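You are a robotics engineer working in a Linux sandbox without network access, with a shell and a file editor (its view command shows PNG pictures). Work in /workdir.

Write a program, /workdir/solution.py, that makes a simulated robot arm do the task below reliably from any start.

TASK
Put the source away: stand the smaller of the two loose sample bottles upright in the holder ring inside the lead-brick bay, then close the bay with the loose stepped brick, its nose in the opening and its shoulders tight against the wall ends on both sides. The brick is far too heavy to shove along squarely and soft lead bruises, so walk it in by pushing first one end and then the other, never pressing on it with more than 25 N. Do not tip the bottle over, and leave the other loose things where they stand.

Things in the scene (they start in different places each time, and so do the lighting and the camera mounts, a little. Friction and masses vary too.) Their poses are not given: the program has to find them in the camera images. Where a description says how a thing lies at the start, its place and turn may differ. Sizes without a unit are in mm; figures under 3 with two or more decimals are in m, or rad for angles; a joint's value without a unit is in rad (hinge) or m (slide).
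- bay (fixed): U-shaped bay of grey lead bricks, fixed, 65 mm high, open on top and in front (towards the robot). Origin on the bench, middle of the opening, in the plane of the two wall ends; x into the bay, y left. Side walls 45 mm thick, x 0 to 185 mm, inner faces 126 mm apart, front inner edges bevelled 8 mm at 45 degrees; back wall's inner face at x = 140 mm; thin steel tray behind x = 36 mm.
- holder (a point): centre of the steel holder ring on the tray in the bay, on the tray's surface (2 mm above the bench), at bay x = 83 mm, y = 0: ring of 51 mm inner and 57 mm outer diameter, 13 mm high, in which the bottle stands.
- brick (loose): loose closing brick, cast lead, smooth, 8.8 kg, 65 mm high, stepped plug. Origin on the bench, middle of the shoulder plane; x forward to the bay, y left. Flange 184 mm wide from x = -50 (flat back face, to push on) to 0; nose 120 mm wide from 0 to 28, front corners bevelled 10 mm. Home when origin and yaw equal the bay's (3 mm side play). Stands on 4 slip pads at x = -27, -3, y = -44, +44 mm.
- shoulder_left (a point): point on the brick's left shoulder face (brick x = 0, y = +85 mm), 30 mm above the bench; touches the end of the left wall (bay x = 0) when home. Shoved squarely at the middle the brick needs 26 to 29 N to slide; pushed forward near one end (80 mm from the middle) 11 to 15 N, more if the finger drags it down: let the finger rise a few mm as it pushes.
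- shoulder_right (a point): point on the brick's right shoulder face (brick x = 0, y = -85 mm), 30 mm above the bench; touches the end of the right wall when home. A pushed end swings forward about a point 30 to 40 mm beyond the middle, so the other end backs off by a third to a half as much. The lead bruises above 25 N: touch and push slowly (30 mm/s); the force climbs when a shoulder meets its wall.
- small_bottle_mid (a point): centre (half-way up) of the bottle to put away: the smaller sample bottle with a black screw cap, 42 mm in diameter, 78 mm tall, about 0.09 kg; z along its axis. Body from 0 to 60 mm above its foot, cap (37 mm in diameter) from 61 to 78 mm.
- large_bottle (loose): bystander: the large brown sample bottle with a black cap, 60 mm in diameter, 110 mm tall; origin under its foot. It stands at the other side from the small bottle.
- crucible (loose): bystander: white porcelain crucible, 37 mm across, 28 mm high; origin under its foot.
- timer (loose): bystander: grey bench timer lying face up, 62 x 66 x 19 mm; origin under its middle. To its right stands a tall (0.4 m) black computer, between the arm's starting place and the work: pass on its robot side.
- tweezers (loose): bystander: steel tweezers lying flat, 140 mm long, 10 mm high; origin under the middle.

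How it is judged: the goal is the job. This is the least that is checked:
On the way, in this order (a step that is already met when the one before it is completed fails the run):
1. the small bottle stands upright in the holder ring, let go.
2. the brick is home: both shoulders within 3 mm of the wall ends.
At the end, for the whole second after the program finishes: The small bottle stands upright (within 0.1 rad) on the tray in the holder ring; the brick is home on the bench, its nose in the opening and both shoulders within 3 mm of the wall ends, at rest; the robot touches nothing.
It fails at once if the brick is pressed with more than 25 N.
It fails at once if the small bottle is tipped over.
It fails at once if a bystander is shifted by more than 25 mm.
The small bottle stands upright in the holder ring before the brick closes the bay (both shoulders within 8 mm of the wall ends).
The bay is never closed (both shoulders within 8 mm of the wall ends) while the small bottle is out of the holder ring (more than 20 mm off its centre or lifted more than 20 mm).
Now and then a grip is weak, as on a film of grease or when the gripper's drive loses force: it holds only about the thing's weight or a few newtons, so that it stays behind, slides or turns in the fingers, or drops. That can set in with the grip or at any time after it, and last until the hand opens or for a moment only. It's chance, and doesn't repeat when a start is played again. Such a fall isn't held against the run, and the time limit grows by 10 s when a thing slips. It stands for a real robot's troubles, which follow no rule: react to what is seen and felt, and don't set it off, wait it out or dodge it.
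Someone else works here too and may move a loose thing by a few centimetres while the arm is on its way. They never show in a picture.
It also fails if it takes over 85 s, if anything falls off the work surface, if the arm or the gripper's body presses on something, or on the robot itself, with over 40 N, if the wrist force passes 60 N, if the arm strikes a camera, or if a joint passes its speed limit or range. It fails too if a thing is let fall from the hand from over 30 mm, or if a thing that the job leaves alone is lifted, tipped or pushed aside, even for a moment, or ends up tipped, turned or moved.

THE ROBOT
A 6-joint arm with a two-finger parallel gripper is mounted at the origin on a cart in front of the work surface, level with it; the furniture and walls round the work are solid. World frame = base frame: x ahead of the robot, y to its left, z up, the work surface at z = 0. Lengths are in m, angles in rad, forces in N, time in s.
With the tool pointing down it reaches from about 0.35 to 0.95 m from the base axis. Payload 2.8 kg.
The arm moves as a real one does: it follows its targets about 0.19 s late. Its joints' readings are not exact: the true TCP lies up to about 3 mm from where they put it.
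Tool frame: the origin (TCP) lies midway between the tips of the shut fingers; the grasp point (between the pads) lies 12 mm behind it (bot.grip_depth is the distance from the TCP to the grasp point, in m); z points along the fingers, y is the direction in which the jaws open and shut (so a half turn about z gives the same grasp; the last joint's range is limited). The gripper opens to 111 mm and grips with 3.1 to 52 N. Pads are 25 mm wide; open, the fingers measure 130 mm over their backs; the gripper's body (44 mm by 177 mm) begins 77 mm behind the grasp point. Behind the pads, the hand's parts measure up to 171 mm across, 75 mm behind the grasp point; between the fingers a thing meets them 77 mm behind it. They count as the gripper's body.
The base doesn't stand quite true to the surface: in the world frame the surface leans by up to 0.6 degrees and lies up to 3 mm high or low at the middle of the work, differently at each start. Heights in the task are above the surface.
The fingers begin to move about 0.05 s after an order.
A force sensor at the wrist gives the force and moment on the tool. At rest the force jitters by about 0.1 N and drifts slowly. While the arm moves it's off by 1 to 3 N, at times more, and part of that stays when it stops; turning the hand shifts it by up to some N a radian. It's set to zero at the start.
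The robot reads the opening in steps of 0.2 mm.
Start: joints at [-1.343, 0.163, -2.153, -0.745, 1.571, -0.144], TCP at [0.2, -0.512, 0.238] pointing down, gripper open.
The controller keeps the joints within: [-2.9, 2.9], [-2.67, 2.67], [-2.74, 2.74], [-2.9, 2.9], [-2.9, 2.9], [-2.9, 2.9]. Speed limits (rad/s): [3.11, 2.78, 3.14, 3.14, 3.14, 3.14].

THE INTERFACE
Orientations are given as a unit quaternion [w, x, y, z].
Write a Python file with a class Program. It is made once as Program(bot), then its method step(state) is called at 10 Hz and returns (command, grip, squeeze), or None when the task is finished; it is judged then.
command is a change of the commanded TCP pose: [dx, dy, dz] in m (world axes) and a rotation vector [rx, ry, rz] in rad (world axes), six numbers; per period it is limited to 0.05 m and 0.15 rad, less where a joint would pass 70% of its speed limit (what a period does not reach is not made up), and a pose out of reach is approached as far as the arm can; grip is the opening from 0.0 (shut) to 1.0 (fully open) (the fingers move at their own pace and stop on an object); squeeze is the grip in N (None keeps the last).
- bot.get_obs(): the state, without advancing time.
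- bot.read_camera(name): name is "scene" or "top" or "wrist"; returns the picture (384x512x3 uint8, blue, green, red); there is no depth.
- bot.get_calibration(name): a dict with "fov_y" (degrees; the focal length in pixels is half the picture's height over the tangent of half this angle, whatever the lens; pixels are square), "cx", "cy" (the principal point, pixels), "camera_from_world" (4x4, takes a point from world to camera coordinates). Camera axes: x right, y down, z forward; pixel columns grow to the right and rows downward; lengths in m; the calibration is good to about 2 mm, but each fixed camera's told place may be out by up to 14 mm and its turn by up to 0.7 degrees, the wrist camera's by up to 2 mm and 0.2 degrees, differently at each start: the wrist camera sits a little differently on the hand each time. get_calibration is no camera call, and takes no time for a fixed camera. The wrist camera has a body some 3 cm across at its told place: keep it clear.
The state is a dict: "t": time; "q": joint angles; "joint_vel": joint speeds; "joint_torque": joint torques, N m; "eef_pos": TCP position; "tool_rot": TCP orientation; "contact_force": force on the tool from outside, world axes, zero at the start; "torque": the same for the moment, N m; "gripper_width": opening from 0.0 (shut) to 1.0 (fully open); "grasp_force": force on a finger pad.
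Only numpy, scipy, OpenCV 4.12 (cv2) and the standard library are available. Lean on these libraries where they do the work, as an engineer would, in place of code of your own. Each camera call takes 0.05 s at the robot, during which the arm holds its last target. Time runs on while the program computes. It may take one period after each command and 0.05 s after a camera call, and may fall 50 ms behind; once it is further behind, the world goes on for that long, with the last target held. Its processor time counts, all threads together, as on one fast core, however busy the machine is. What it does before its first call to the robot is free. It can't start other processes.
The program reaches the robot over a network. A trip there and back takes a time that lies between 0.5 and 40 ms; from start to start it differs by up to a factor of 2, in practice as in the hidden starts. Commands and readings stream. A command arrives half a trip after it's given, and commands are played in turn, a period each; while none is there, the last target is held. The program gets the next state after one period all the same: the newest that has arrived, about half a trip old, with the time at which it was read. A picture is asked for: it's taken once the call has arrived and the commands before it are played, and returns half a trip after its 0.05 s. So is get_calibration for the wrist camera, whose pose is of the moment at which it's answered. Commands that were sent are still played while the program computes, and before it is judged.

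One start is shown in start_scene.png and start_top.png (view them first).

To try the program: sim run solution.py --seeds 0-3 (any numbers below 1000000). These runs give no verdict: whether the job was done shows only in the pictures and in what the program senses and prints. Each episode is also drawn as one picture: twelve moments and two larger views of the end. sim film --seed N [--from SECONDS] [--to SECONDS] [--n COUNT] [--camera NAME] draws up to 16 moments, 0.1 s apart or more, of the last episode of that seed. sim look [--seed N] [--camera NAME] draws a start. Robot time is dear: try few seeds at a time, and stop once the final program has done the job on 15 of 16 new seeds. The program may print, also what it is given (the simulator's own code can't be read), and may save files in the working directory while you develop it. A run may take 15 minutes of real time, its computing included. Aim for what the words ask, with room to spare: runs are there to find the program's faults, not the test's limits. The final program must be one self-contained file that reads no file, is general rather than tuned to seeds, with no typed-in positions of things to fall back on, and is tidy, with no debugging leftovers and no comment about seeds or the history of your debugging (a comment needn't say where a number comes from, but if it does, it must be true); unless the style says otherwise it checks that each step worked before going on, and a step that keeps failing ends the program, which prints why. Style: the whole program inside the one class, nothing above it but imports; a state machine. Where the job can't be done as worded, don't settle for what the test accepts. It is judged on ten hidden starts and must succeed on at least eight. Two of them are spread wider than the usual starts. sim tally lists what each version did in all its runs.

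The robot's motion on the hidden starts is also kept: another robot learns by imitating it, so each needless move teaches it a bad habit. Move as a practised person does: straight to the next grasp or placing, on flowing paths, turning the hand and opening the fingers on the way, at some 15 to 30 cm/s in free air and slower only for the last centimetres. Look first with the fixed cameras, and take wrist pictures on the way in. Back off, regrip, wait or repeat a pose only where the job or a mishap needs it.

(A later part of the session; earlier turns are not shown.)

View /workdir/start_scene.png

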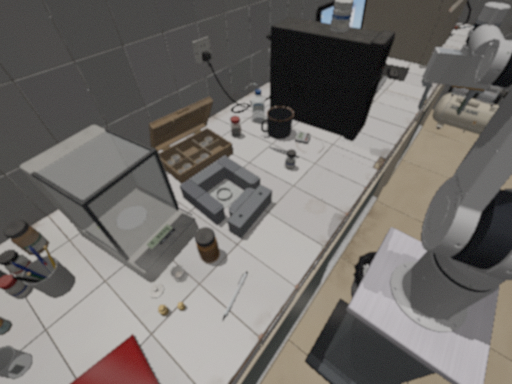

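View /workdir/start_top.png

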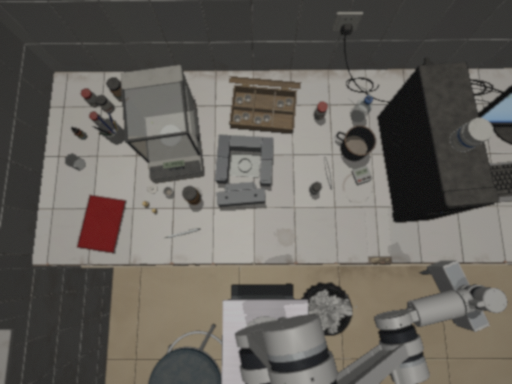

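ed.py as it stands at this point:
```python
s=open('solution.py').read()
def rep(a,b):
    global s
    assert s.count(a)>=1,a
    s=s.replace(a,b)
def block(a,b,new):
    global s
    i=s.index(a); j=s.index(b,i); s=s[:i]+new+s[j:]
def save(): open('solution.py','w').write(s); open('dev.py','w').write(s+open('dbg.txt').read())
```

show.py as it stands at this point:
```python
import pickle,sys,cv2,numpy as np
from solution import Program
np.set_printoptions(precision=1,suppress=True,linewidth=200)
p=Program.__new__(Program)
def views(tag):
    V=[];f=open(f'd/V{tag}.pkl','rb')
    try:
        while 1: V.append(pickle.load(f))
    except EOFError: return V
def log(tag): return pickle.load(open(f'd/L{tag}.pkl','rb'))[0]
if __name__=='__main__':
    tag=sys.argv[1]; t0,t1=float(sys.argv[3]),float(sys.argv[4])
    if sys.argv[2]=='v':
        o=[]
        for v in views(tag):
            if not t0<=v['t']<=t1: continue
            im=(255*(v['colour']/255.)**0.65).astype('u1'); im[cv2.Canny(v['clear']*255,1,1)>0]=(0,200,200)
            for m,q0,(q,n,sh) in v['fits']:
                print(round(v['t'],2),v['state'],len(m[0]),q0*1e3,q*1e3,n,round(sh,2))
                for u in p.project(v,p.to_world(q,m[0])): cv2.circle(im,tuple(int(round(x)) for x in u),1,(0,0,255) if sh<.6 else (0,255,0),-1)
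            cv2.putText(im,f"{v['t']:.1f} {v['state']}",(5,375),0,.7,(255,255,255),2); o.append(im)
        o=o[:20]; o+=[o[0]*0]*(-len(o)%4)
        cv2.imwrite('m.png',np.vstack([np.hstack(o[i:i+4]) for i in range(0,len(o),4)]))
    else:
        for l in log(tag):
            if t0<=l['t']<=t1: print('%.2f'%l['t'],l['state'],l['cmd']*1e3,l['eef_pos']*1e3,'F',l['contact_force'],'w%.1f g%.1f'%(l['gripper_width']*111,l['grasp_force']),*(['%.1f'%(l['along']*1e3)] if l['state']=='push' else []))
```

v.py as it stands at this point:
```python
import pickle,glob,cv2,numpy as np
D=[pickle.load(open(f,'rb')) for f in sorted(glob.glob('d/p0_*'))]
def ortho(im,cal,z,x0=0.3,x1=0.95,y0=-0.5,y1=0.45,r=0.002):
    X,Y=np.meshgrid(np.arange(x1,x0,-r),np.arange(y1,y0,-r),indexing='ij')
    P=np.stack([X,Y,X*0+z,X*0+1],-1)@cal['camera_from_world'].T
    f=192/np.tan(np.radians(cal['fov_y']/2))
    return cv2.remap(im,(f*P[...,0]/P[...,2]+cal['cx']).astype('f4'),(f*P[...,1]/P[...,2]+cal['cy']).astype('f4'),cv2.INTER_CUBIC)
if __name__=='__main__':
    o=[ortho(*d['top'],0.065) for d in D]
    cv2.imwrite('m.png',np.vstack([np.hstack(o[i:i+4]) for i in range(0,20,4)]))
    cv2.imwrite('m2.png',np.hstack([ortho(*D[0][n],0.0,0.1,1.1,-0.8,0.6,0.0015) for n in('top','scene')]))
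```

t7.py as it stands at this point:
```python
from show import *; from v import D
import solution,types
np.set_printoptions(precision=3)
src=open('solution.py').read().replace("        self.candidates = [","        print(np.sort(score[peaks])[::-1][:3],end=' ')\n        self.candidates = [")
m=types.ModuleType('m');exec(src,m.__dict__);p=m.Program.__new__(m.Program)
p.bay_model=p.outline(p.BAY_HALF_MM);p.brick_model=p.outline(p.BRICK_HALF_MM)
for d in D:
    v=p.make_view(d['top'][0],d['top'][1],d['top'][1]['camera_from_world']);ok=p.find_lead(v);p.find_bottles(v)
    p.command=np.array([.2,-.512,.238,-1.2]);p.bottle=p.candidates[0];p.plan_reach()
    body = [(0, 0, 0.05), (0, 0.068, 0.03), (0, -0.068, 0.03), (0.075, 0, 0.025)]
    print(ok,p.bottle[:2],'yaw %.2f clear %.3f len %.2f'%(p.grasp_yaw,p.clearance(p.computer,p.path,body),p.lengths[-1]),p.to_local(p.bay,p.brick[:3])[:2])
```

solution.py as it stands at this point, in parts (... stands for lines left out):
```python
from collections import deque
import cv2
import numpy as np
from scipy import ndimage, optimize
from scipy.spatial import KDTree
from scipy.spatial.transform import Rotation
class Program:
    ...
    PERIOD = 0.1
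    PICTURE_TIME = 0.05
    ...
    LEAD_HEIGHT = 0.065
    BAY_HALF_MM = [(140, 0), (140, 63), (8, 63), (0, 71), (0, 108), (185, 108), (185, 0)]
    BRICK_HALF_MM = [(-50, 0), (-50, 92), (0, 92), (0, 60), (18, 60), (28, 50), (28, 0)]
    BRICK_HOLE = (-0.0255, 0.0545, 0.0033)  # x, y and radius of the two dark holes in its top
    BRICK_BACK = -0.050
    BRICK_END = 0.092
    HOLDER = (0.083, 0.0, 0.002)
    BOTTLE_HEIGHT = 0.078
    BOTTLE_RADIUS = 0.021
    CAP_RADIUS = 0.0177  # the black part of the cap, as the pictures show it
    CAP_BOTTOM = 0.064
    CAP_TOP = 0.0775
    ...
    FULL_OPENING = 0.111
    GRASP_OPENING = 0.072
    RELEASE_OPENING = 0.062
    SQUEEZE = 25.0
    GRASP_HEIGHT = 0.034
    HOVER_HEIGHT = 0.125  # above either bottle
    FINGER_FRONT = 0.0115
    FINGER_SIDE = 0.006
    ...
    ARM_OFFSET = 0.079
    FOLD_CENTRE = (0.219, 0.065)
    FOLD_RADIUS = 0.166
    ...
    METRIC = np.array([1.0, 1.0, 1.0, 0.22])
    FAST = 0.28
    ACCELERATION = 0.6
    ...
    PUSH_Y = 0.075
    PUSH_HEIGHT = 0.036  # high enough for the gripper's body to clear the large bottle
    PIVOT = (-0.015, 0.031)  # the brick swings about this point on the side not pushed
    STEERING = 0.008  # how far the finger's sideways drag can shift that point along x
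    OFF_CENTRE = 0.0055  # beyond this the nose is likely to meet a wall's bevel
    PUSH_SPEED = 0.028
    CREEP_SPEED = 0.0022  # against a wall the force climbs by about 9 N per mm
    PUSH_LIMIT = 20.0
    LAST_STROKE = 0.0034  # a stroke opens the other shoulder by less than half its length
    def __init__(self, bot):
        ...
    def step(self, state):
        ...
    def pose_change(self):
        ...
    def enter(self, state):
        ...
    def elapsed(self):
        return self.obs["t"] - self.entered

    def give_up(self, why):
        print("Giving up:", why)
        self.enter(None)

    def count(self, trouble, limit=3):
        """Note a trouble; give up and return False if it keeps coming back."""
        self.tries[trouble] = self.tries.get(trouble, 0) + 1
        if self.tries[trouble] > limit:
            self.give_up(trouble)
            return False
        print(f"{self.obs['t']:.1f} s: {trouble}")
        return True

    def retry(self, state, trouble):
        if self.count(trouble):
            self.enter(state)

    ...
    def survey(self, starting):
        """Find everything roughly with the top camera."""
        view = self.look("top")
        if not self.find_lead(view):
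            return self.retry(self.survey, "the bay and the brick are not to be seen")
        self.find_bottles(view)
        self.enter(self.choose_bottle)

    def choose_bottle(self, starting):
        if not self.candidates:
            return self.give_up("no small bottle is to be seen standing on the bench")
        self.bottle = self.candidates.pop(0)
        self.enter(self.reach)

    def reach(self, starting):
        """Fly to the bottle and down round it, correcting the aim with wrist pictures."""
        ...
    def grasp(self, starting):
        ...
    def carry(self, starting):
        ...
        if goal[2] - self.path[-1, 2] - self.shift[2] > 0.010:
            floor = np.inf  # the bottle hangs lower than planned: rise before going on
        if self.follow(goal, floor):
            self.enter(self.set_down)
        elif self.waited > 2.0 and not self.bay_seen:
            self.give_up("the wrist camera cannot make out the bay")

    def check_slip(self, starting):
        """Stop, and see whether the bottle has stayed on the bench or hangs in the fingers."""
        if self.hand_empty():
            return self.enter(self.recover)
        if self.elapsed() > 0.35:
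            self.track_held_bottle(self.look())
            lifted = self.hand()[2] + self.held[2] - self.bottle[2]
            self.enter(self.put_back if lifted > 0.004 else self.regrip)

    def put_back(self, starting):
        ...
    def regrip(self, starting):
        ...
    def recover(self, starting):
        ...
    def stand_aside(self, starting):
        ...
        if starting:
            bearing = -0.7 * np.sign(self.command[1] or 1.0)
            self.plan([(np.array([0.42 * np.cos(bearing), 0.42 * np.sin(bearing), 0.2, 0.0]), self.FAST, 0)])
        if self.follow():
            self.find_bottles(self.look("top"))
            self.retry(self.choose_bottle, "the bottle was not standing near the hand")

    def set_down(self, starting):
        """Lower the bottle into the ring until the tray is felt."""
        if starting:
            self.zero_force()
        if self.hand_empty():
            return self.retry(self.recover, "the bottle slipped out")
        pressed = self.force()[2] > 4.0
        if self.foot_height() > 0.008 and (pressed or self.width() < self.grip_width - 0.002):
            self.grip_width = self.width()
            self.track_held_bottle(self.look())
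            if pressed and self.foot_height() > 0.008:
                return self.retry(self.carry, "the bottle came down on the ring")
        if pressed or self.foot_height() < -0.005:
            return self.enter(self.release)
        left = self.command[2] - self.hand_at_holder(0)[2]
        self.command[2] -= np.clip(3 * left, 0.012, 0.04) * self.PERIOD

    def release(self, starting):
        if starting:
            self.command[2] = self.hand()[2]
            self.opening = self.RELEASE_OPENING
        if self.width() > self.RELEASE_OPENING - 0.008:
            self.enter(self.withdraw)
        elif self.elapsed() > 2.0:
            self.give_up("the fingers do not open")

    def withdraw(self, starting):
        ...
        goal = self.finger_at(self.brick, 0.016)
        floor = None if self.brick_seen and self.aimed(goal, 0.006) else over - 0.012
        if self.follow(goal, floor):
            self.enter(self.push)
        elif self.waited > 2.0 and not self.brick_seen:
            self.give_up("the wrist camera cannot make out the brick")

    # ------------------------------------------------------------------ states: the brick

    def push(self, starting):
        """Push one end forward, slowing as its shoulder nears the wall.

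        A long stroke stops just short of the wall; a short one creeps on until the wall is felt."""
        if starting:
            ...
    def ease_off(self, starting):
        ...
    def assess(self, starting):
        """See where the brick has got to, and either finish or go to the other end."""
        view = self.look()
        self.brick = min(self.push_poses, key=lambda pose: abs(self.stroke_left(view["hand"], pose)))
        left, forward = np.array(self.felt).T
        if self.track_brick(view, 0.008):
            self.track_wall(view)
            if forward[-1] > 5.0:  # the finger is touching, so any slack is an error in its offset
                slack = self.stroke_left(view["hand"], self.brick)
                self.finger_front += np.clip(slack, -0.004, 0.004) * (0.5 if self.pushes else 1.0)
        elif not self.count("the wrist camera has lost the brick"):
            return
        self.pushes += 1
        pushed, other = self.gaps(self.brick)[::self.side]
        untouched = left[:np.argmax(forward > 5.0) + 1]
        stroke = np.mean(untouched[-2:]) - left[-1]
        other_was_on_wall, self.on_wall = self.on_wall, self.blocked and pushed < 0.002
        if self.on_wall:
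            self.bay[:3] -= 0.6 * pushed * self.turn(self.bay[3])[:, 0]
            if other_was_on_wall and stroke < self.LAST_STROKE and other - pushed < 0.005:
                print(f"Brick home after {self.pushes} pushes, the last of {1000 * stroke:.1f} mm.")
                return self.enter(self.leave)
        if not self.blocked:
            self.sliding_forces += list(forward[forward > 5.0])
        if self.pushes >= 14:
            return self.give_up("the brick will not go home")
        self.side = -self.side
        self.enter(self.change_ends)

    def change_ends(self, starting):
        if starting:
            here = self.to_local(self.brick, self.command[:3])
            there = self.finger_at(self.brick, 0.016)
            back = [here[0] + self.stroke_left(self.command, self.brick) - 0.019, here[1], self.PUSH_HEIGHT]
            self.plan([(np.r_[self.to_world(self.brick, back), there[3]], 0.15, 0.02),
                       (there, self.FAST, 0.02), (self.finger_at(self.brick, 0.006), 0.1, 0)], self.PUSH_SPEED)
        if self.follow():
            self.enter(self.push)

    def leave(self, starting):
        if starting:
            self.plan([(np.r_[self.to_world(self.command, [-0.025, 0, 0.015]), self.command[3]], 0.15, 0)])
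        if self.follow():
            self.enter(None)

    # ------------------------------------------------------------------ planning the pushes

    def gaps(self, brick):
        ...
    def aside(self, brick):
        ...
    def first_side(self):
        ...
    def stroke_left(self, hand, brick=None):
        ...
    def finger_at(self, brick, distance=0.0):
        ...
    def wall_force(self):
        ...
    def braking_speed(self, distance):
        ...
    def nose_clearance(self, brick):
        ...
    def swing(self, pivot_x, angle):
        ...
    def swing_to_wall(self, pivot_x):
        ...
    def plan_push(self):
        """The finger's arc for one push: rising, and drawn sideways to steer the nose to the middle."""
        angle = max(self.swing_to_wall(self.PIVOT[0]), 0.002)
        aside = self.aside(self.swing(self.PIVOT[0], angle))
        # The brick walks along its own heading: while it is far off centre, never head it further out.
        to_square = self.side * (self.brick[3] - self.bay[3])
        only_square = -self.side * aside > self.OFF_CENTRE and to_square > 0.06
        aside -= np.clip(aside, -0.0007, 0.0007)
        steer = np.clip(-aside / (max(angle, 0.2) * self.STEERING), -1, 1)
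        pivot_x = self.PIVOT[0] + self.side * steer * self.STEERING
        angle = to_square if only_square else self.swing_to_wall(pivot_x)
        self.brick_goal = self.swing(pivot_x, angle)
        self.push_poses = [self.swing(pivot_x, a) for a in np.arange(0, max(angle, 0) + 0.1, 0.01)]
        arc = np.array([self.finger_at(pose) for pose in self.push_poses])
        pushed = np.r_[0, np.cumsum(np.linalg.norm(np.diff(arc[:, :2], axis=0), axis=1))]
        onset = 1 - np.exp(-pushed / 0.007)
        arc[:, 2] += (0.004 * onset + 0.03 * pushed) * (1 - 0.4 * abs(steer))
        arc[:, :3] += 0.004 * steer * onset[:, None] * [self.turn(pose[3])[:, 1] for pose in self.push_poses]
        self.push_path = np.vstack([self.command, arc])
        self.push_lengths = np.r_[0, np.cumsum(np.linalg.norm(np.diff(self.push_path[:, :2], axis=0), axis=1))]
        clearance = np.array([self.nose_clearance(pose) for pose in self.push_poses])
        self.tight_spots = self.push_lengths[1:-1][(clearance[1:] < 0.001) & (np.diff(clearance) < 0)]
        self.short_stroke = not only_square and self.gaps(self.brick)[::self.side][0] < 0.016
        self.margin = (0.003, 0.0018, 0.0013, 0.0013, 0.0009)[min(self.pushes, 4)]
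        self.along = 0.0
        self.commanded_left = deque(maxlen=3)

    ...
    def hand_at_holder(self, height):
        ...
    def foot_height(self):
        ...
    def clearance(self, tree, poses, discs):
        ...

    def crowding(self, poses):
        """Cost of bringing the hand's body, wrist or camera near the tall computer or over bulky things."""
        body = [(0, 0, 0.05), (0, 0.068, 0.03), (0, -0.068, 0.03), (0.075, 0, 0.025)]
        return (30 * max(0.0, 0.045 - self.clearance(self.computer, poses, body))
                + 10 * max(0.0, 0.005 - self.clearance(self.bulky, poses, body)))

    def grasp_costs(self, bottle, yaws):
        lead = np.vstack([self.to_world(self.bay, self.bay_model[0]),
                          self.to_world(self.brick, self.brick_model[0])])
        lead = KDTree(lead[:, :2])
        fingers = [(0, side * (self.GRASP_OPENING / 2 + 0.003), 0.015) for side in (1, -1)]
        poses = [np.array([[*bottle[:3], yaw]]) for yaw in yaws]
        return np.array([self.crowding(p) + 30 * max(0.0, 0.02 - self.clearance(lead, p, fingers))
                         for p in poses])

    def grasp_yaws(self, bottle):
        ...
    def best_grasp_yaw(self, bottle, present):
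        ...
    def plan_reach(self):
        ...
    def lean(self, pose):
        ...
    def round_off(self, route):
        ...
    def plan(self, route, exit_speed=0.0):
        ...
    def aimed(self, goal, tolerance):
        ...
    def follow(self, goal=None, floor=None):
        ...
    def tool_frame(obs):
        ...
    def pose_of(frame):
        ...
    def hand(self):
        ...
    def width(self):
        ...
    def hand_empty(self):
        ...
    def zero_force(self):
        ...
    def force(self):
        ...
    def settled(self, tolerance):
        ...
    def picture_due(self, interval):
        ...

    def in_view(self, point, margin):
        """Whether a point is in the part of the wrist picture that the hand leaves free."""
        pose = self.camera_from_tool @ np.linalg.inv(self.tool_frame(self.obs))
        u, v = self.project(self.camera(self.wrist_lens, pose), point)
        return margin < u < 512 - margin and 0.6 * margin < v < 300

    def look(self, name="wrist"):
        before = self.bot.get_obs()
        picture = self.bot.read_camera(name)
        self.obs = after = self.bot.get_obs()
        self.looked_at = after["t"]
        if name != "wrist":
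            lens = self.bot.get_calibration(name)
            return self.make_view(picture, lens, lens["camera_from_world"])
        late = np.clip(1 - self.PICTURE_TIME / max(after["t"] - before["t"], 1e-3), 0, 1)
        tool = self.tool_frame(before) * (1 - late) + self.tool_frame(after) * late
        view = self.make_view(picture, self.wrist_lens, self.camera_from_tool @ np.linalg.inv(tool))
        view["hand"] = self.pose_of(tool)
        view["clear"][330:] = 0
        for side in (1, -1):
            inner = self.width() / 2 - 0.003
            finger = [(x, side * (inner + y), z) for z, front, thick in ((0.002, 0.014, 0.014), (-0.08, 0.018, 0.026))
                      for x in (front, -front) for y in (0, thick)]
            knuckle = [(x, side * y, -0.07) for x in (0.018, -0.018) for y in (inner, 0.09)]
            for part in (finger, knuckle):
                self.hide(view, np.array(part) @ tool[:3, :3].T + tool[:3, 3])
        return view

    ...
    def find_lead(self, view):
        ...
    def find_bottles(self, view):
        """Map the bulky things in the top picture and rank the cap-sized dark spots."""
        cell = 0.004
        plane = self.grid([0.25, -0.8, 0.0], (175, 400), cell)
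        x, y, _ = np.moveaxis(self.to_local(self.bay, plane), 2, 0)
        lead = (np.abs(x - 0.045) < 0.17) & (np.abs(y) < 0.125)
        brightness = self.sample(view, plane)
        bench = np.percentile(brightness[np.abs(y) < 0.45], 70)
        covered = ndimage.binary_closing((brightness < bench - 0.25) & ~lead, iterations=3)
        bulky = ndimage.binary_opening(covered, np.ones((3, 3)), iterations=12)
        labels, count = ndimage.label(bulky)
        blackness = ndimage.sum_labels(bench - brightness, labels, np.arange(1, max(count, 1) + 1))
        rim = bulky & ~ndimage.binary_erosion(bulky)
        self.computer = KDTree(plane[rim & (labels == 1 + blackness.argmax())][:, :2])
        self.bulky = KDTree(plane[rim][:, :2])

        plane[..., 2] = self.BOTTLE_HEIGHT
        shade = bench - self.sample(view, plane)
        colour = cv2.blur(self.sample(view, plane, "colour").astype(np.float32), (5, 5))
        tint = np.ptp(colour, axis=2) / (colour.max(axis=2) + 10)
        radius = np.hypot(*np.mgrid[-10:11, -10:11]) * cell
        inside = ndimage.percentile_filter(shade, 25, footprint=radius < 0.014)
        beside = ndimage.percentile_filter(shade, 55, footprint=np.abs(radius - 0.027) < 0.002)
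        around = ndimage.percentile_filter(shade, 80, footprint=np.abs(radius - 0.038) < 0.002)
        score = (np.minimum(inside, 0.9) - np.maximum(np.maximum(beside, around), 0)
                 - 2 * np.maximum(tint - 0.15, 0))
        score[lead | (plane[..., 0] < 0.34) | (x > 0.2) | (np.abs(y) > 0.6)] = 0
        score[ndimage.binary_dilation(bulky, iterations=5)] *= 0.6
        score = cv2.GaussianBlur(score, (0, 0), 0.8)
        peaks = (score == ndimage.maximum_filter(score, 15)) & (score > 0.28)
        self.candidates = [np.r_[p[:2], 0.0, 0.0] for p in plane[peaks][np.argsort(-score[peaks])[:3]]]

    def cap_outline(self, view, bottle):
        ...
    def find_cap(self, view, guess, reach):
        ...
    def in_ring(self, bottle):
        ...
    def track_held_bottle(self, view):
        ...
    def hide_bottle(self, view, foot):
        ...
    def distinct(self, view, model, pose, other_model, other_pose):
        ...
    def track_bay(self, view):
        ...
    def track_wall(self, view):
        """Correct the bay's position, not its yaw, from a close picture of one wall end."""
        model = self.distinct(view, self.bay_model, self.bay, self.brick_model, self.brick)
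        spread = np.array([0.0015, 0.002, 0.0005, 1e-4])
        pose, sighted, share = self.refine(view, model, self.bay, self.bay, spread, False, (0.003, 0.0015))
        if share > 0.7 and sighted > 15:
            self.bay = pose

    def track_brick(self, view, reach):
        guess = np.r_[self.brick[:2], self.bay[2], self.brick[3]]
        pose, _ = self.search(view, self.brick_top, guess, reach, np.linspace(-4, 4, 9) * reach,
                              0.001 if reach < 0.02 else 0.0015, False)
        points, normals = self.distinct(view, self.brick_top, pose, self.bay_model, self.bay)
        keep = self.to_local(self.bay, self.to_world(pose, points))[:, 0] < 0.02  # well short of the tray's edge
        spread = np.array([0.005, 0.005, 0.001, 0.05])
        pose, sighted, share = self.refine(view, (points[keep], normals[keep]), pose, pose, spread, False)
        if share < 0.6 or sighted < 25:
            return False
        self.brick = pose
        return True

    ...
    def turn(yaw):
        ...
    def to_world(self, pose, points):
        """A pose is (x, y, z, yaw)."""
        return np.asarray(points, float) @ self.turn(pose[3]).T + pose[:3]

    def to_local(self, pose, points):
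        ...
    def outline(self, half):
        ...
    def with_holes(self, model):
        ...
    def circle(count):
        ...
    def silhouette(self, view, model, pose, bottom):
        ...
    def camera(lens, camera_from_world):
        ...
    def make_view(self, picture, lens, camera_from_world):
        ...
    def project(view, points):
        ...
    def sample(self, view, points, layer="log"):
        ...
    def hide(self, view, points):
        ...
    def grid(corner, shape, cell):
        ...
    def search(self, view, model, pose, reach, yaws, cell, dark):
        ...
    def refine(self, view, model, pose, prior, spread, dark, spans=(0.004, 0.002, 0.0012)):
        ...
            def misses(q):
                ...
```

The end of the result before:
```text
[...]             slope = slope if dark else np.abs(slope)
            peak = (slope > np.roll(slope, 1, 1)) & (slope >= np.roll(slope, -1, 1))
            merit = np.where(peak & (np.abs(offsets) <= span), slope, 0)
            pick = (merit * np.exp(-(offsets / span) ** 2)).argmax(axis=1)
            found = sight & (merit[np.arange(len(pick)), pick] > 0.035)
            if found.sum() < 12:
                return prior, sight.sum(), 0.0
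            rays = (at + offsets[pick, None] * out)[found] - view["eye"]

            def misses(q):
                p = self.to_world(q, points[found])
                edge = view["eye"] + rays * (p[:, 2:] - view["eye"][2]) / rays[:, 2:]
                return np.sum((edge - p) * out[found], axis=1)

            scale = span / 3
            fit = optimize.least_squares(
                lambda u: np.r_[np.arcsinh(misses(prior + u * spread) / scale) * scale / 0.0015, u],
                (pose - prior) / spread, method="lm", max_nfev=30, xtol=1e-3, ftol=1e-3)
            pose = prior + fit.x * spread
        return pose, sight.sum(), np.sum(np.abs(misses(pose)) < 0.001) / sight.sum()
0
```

```bash
cd /workdir; python3 - <<'E'
from ed import *
import ed
t=ed.s
i=t.index("    def check_slip"); j=t.index("    def set_down"); rec=t[i:j]; t=t[:i]+t[j:]
k=t.index("    # ------------------------------------------------------------------ states: the brick")
ed.s=t[:k]+"    # ------------------------------------------------------------------ states: after a slip or a miss\n\n"+rec+t[k:]
rep("def count(self, trouble, limit=3)","def note(self, trouble, limit=3)"); rep("self.count(","self.note(")
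rep("    def choose_bottle(self, starting):\n",'    def choose_bottle(self, starting):\n        """Take the likeliest spot that has not been tried."""\n')
rep("    def release(self, starting):\n",'    def release(self, starting):\n        """Stop pressing, and open the fingers just clear of the bottle."""\n')
rep("    def change_ends(self, starting):\n",'    def change_ends(self, starting):\n        """Glide along behind the brick to its other end."""\n')
rep("    def leave(self, starting):\n",'    def leave(self, starting):\n        """Draw the finger clear of the brick."""\n')
rep("    def track_brick(self, view, reach):\n",'    def track_brick(self, view, reach):\n        """Update the brick\'s pose from a wrist picture; False if it cannot be made out."""\n')
rep('''    def look(self, name="wrist"):\n''','''    def look(self, name="wrist"):\n        """Take a picture. A wrist view gets the hand's pose at that moment and masks the fingers."""\n''')
rep("    def grasp_costs(self, bottle, yaws):\n",'    def grasp_costs(self, bottle, yaws):\n        """Cost of each yaw of the grasp: crowding, and open fingers near the lead."""\n')
rep('''        """A pose is (x, y, z, yaw)."""\n''','')
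rep("        self.margin = (0.003","        # How far short of the wall to slow to a creep: less as its place becomes better known.\n        self.margin = (0.003")
save()
E
python3 - <<'E'
from show import *
import glob
for f in sorted(glob.glob('d/L*.pkl')):
    L,ev=pickle.load(open(f,'rb')); m={}; last=None
    for l in L:
        if l['state']!=last: t0=l['t']; last=l['state']
        if l['state'] in('push','ease_off') or (l['state'] in('change_ends','leave') and l['t']-t0<0.3): continue
        m[l['state']]=max(m.get(l['state'],0),np.linalg.norm(l['contact_force']))
    g=[l['grasp_force'] for l in L if l['state'] in('carry','set_down')]
    print(f[3:-4],'min grip %.0f'%min(g),{k:round(float(v),1) for k,v in m.items() if v>5.5})
E
sim run solution.py --seeds 100-107
```

```text
1539 min grip 25 {'release': 6.2}
1803 min grip 25 {'release': 11.3}
2900 min grip 25 {'release': 13.0}
30 min grip 25 {'carry': 8.8, 'release': 12.4}
3017 min grip 0 {}
3406 min grip 25 {'release': 12.6}
3502 min grip 25 {'carry': 6.4, 'release': 8.6}
3556 min grip 25 {'regrip': 8.8, 'release': 8.5}
3642 min grip 25 {'carry': 8.8, 'release': 15.5}
4226 min grip 25 {'carry': 7.9, 'release': 25.1}
445 min grip 25 {'carry': 5.8, 'release': 9.9}
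48667 min grip 25 {'carry': 6.9, 'release': 5.6}
5070 min grip 25 {'release': 13.0}
7035 min grip 25 {'carry': 7.4, 'release': 7.3}
7384 min grip 25 {'regrip': 18.0, 'release': 7.3}
8881 min grip 25 {'carry': 7.5, 'release': 6.6}
seed 100: ran (34.98 s, 0.21 s of it while the program computed)
  peaks (forces smoothed over 0.04 s; joint_speed as a share of its limit): {'wrist_N': 18.49, 'joint_speed': 0.24}
  printed:
    Brick home after 7 pushes, the last of 3.2 mm.
seed 101: ran (38.25 s, 0.22 s of it while the program computed)
  peaks (forces smoothed over 0.04 s; joint_speed as a share of its limit): {'wrist_N': 19.46, 'joint_speed': 0.23}
  printed:
    Brick home after 8 pushes, the last of 3.3 mm.
seed 102: ran (38.91 s, 0.23 s of it while the program computed)
  peaks (forces smoothed over 0.04 s; joint_speed as a share of its limit): {'wrist_N': 19.44, 'joint_speed': 0.28}; upsets: ['small_bottle was moved 26 mm at 2.8 s']
  printed:
    Brick home after 7 pushes, the last of 3.3 mm.
seed 103: ran (39.25 s, 0.22 s of it while the program computed)
  peaks (forces smoothed over 0.04 s; joint_speed as a share of its limit): {'wrist_N': 17.81, 'joint_speed': 0.27}; upsets: ['small_bottle was moved 18 mm at 3.0 s']
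  printed:
    Brick home after 7 pushes, the last of 2.2 mm.
seed 104: ran (37.64 s, 0.19 s of it while the program computed)
  peaks (forces smoothed over 0.04 s; joint_speed as a share of its limit): {'wrist_N': 16.84, 'joint_speed': 0.29}
  printed:
    Brick home after 7 pushes, the last of 3.1 mm.
seed 105: ran (39.88 s, 0.18 s of it while the program computed)
  peaks (forces smoothed over 0.04 s; joint_speed as a share of its limit): {'wrist_N': 17.23, 'joint_speed': 0.24}; upsets: ['small_bottle was moved 29 mm at 3.2 s']
  printed:
    Brick home after 7 pushes, the last of 3.1 mm.
seed 106: ran (1.52 s, 0.14 s of it while the program computed)
  peaks (forces smoothed over 0.04 s; joint_speed as a share of its limit): {'wrist_N': 0.01, 'joint_speed': 0.0}
  printed:
    Giving up: no small bottle is to be seen standing on the bench
seed 107: ran (44.4 s, 0.36 s of it while the program computed)
  peaks (forces smoothed over 0.04 s; joint_speed as a share of its limit): {'wrist_N': 22.49, 'joint_speed': 0.3}
  printed:
    4.4 s: the fingers missed the bottle
    Brick home after 8 pushes, the last of 3.0 mm.
seed 100 drawn, picture: /workdir/pics/film_55_100.png
seed 101 drawn, picture: /workdir/pics/film_55_101.png
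seed 102 drawn, picture: /workdir/pics/film_55_102.png
seed 103 drawn, picture: /workdir/pics/film_55_103.png
seed 104 drawn, picture: /workdir/pics/film_55_104.png
seed 105 drawn, picture: /workdir/pics/film_55_105.png
seed 107 drawn, picture: /workdir/pics/film_55_107.png
8 run
```

```bash
cd /workdir; sim run dev.py --seeds 106; sim film --seed 107 --from 2 --to 9.5 --n 16 --camera wrist; sim look --seed 106 --camera top;  sim look --seed 106 --camera scene; sim look --seed 107 --camera top; ls -t pics | head -5; python3 - <<'E'
import cv2,glob,os,numpy as np
f=sorted(glob.glob('/workdir/pics/look_*'),key=os.path.getmtime)[-3:]
cv2.imwrite('/workdir/m.png',np.hstack([cv2.resize(cv2.imread(x)[60:330,100:440],None,fx=1.9,fy=1.9,interpolation=cv2.INTER_CUBIC) for x in f]))
E
```

View /workdir/m.png

```text
seed 106: ran (1.56 s, 0.17 s of it while the program computed)
  peaks (forces smoothed over 0.04 s; joint_speed as a share of its limit): {'wrist_N': 0.01, 'joint_speed': 0.0}
  printed:
    tag 3046
    Giving up: no small bottle is to be seen standing on the bench
    (0.07, None)
1 run
picture: /workdir/pics/part_1_107.png
picture: /workdir/pics/look_9.png
picture: /workdir/pics/look_10.png
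picture: /workdir/pics/look_11.png
look_11.png
look_10.png
look_9.png
part_1_107.png
film_55_107.png
```

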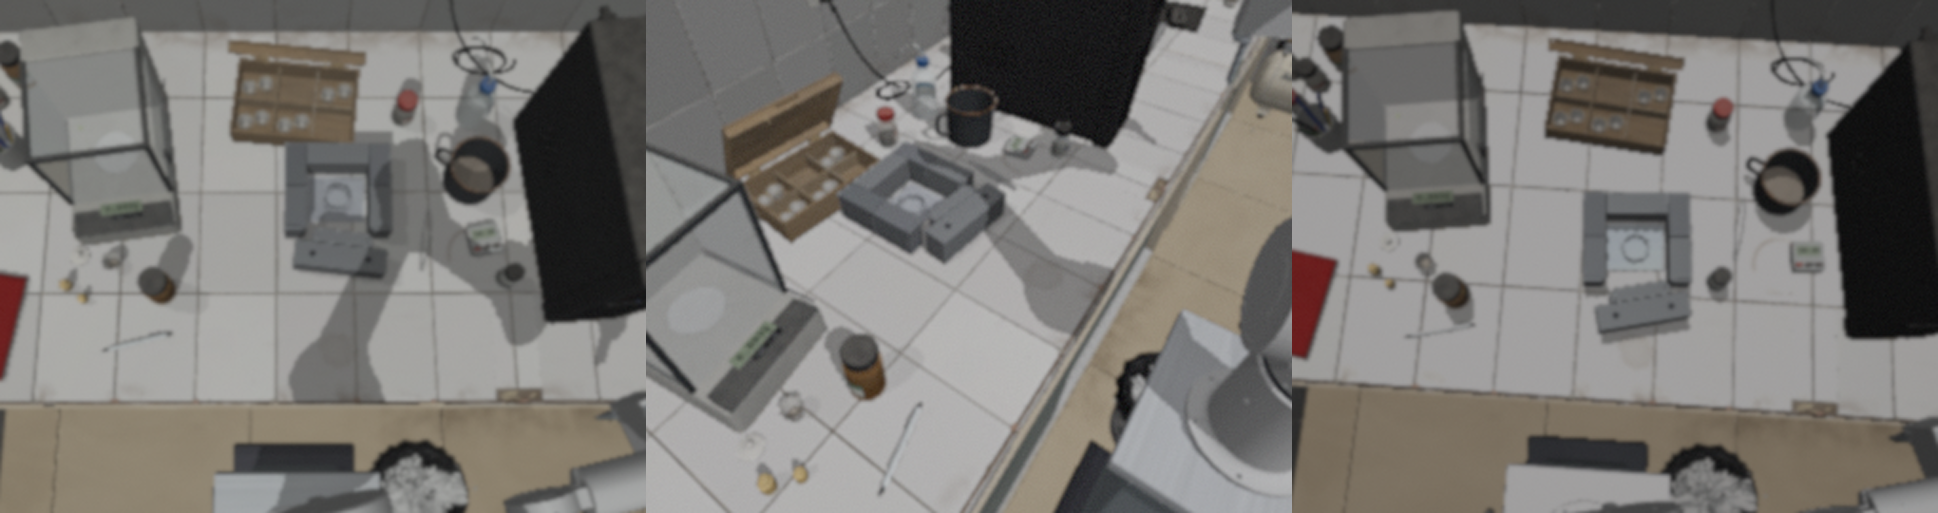

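View /workdir/pics/part_1_107.png

```bash
cd /workdir; cat > t9.py <<'E'
from show import *; from v import D
import types,glob
np.set_printoptions(precision=2)
src=open('solution.py').read().replace("        self.candidates = [","        pk=(score == ndimage.maximum_filter(score, 15))&(score>.1);o=np.argsort(-score[pk])[:3];print([(round(float(a),2),b[:2].round(2).tolist()) for a,b in zip(score[pk][o],plane[pk][o])],end=' ');self.dbg=(bulky,score,inside,beside,around)\n        self.candidates = [")
m=types.ModuleType('m');exec(src,m.__dict__);p=m.Program.__new__(m.Program)
p.bay_model=p.outline(p.BAY_HALF_MM);p.brick_model=p.outline(p.BRICK_HALF_MM)
V=[p.make_view(d['top'][0],d['top'][1],d['top'][1]['camera_from_world']) for d in D]
for t in sys.argv[1:]:
    v=views(t)[0];V.append(p.make_view(v['colour'],{'fov_y':2*np.degrees(np.arctan(192/v['f'])),'cx':v['centre'][0],'cy':v['centre'][1]},v['pose']))
for v in V:
    ok=p.find_lead(v);p.find_bottles(v)
    if not p.candidates: print('NONE');continue
    p.command=np.array([.2,-.512,.238,-1.2]);p.bottle=p.candidates[0];p.plan_reach()
    body = [(0, 0, 0.05), (0, 0.068, 0.03), (0, -0.068, 0.03), (0.075, 0, 0.025)]
    print('yaw %.2f clear %.3f'%(p.grasp_yaw,p.clearance(p.computer,p.path,body)))
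cv2.imwrite('m.png',np.vstack([np.clip(a*255.,0,255).astype('u1')[::-1,::-1] for a in p.dbg]))
E
python3 t9.py 3046 | tail -1
```

View /workdir/m.png

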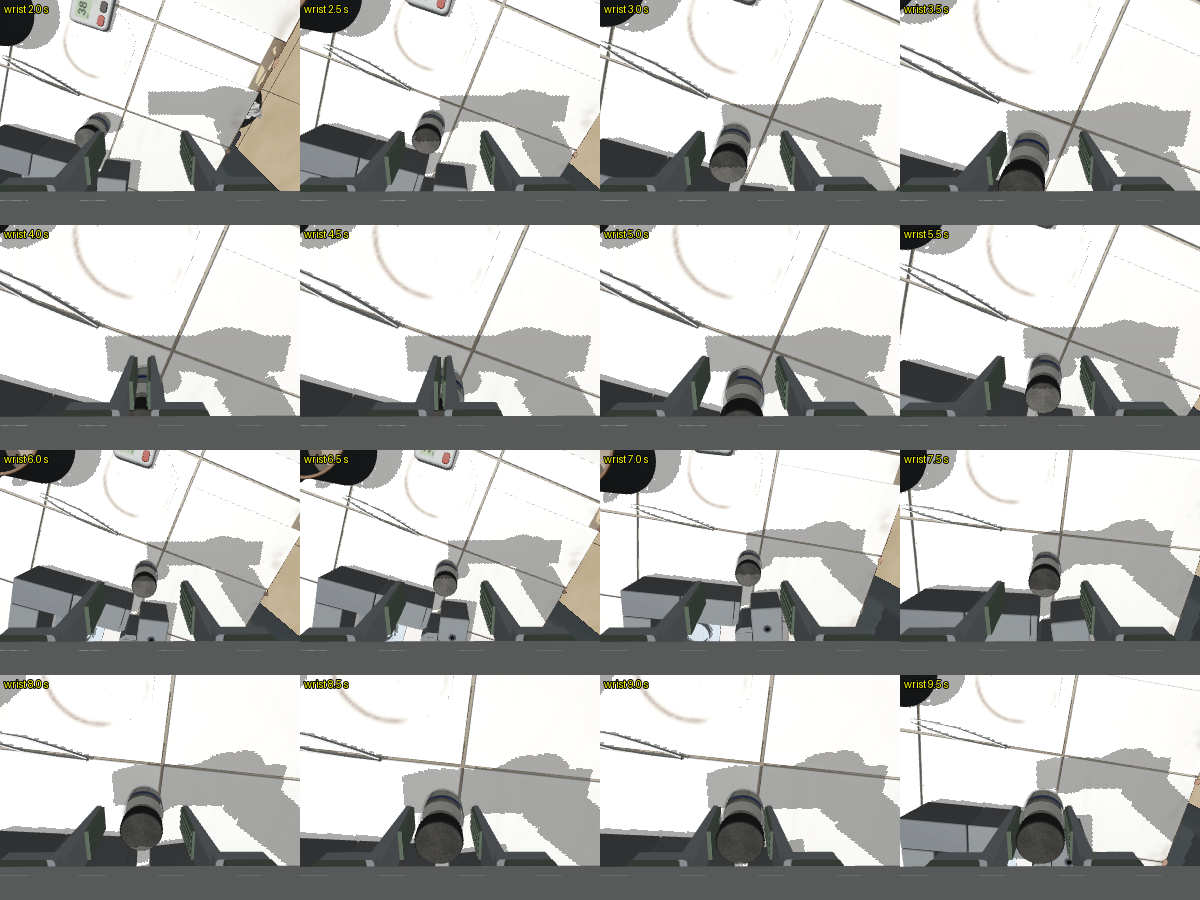

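```text
[(0.25, [0.52, -0.42]), (0.2, [0.55, 0.34]), (0.2, [0.71, 0.24])] NONE
```

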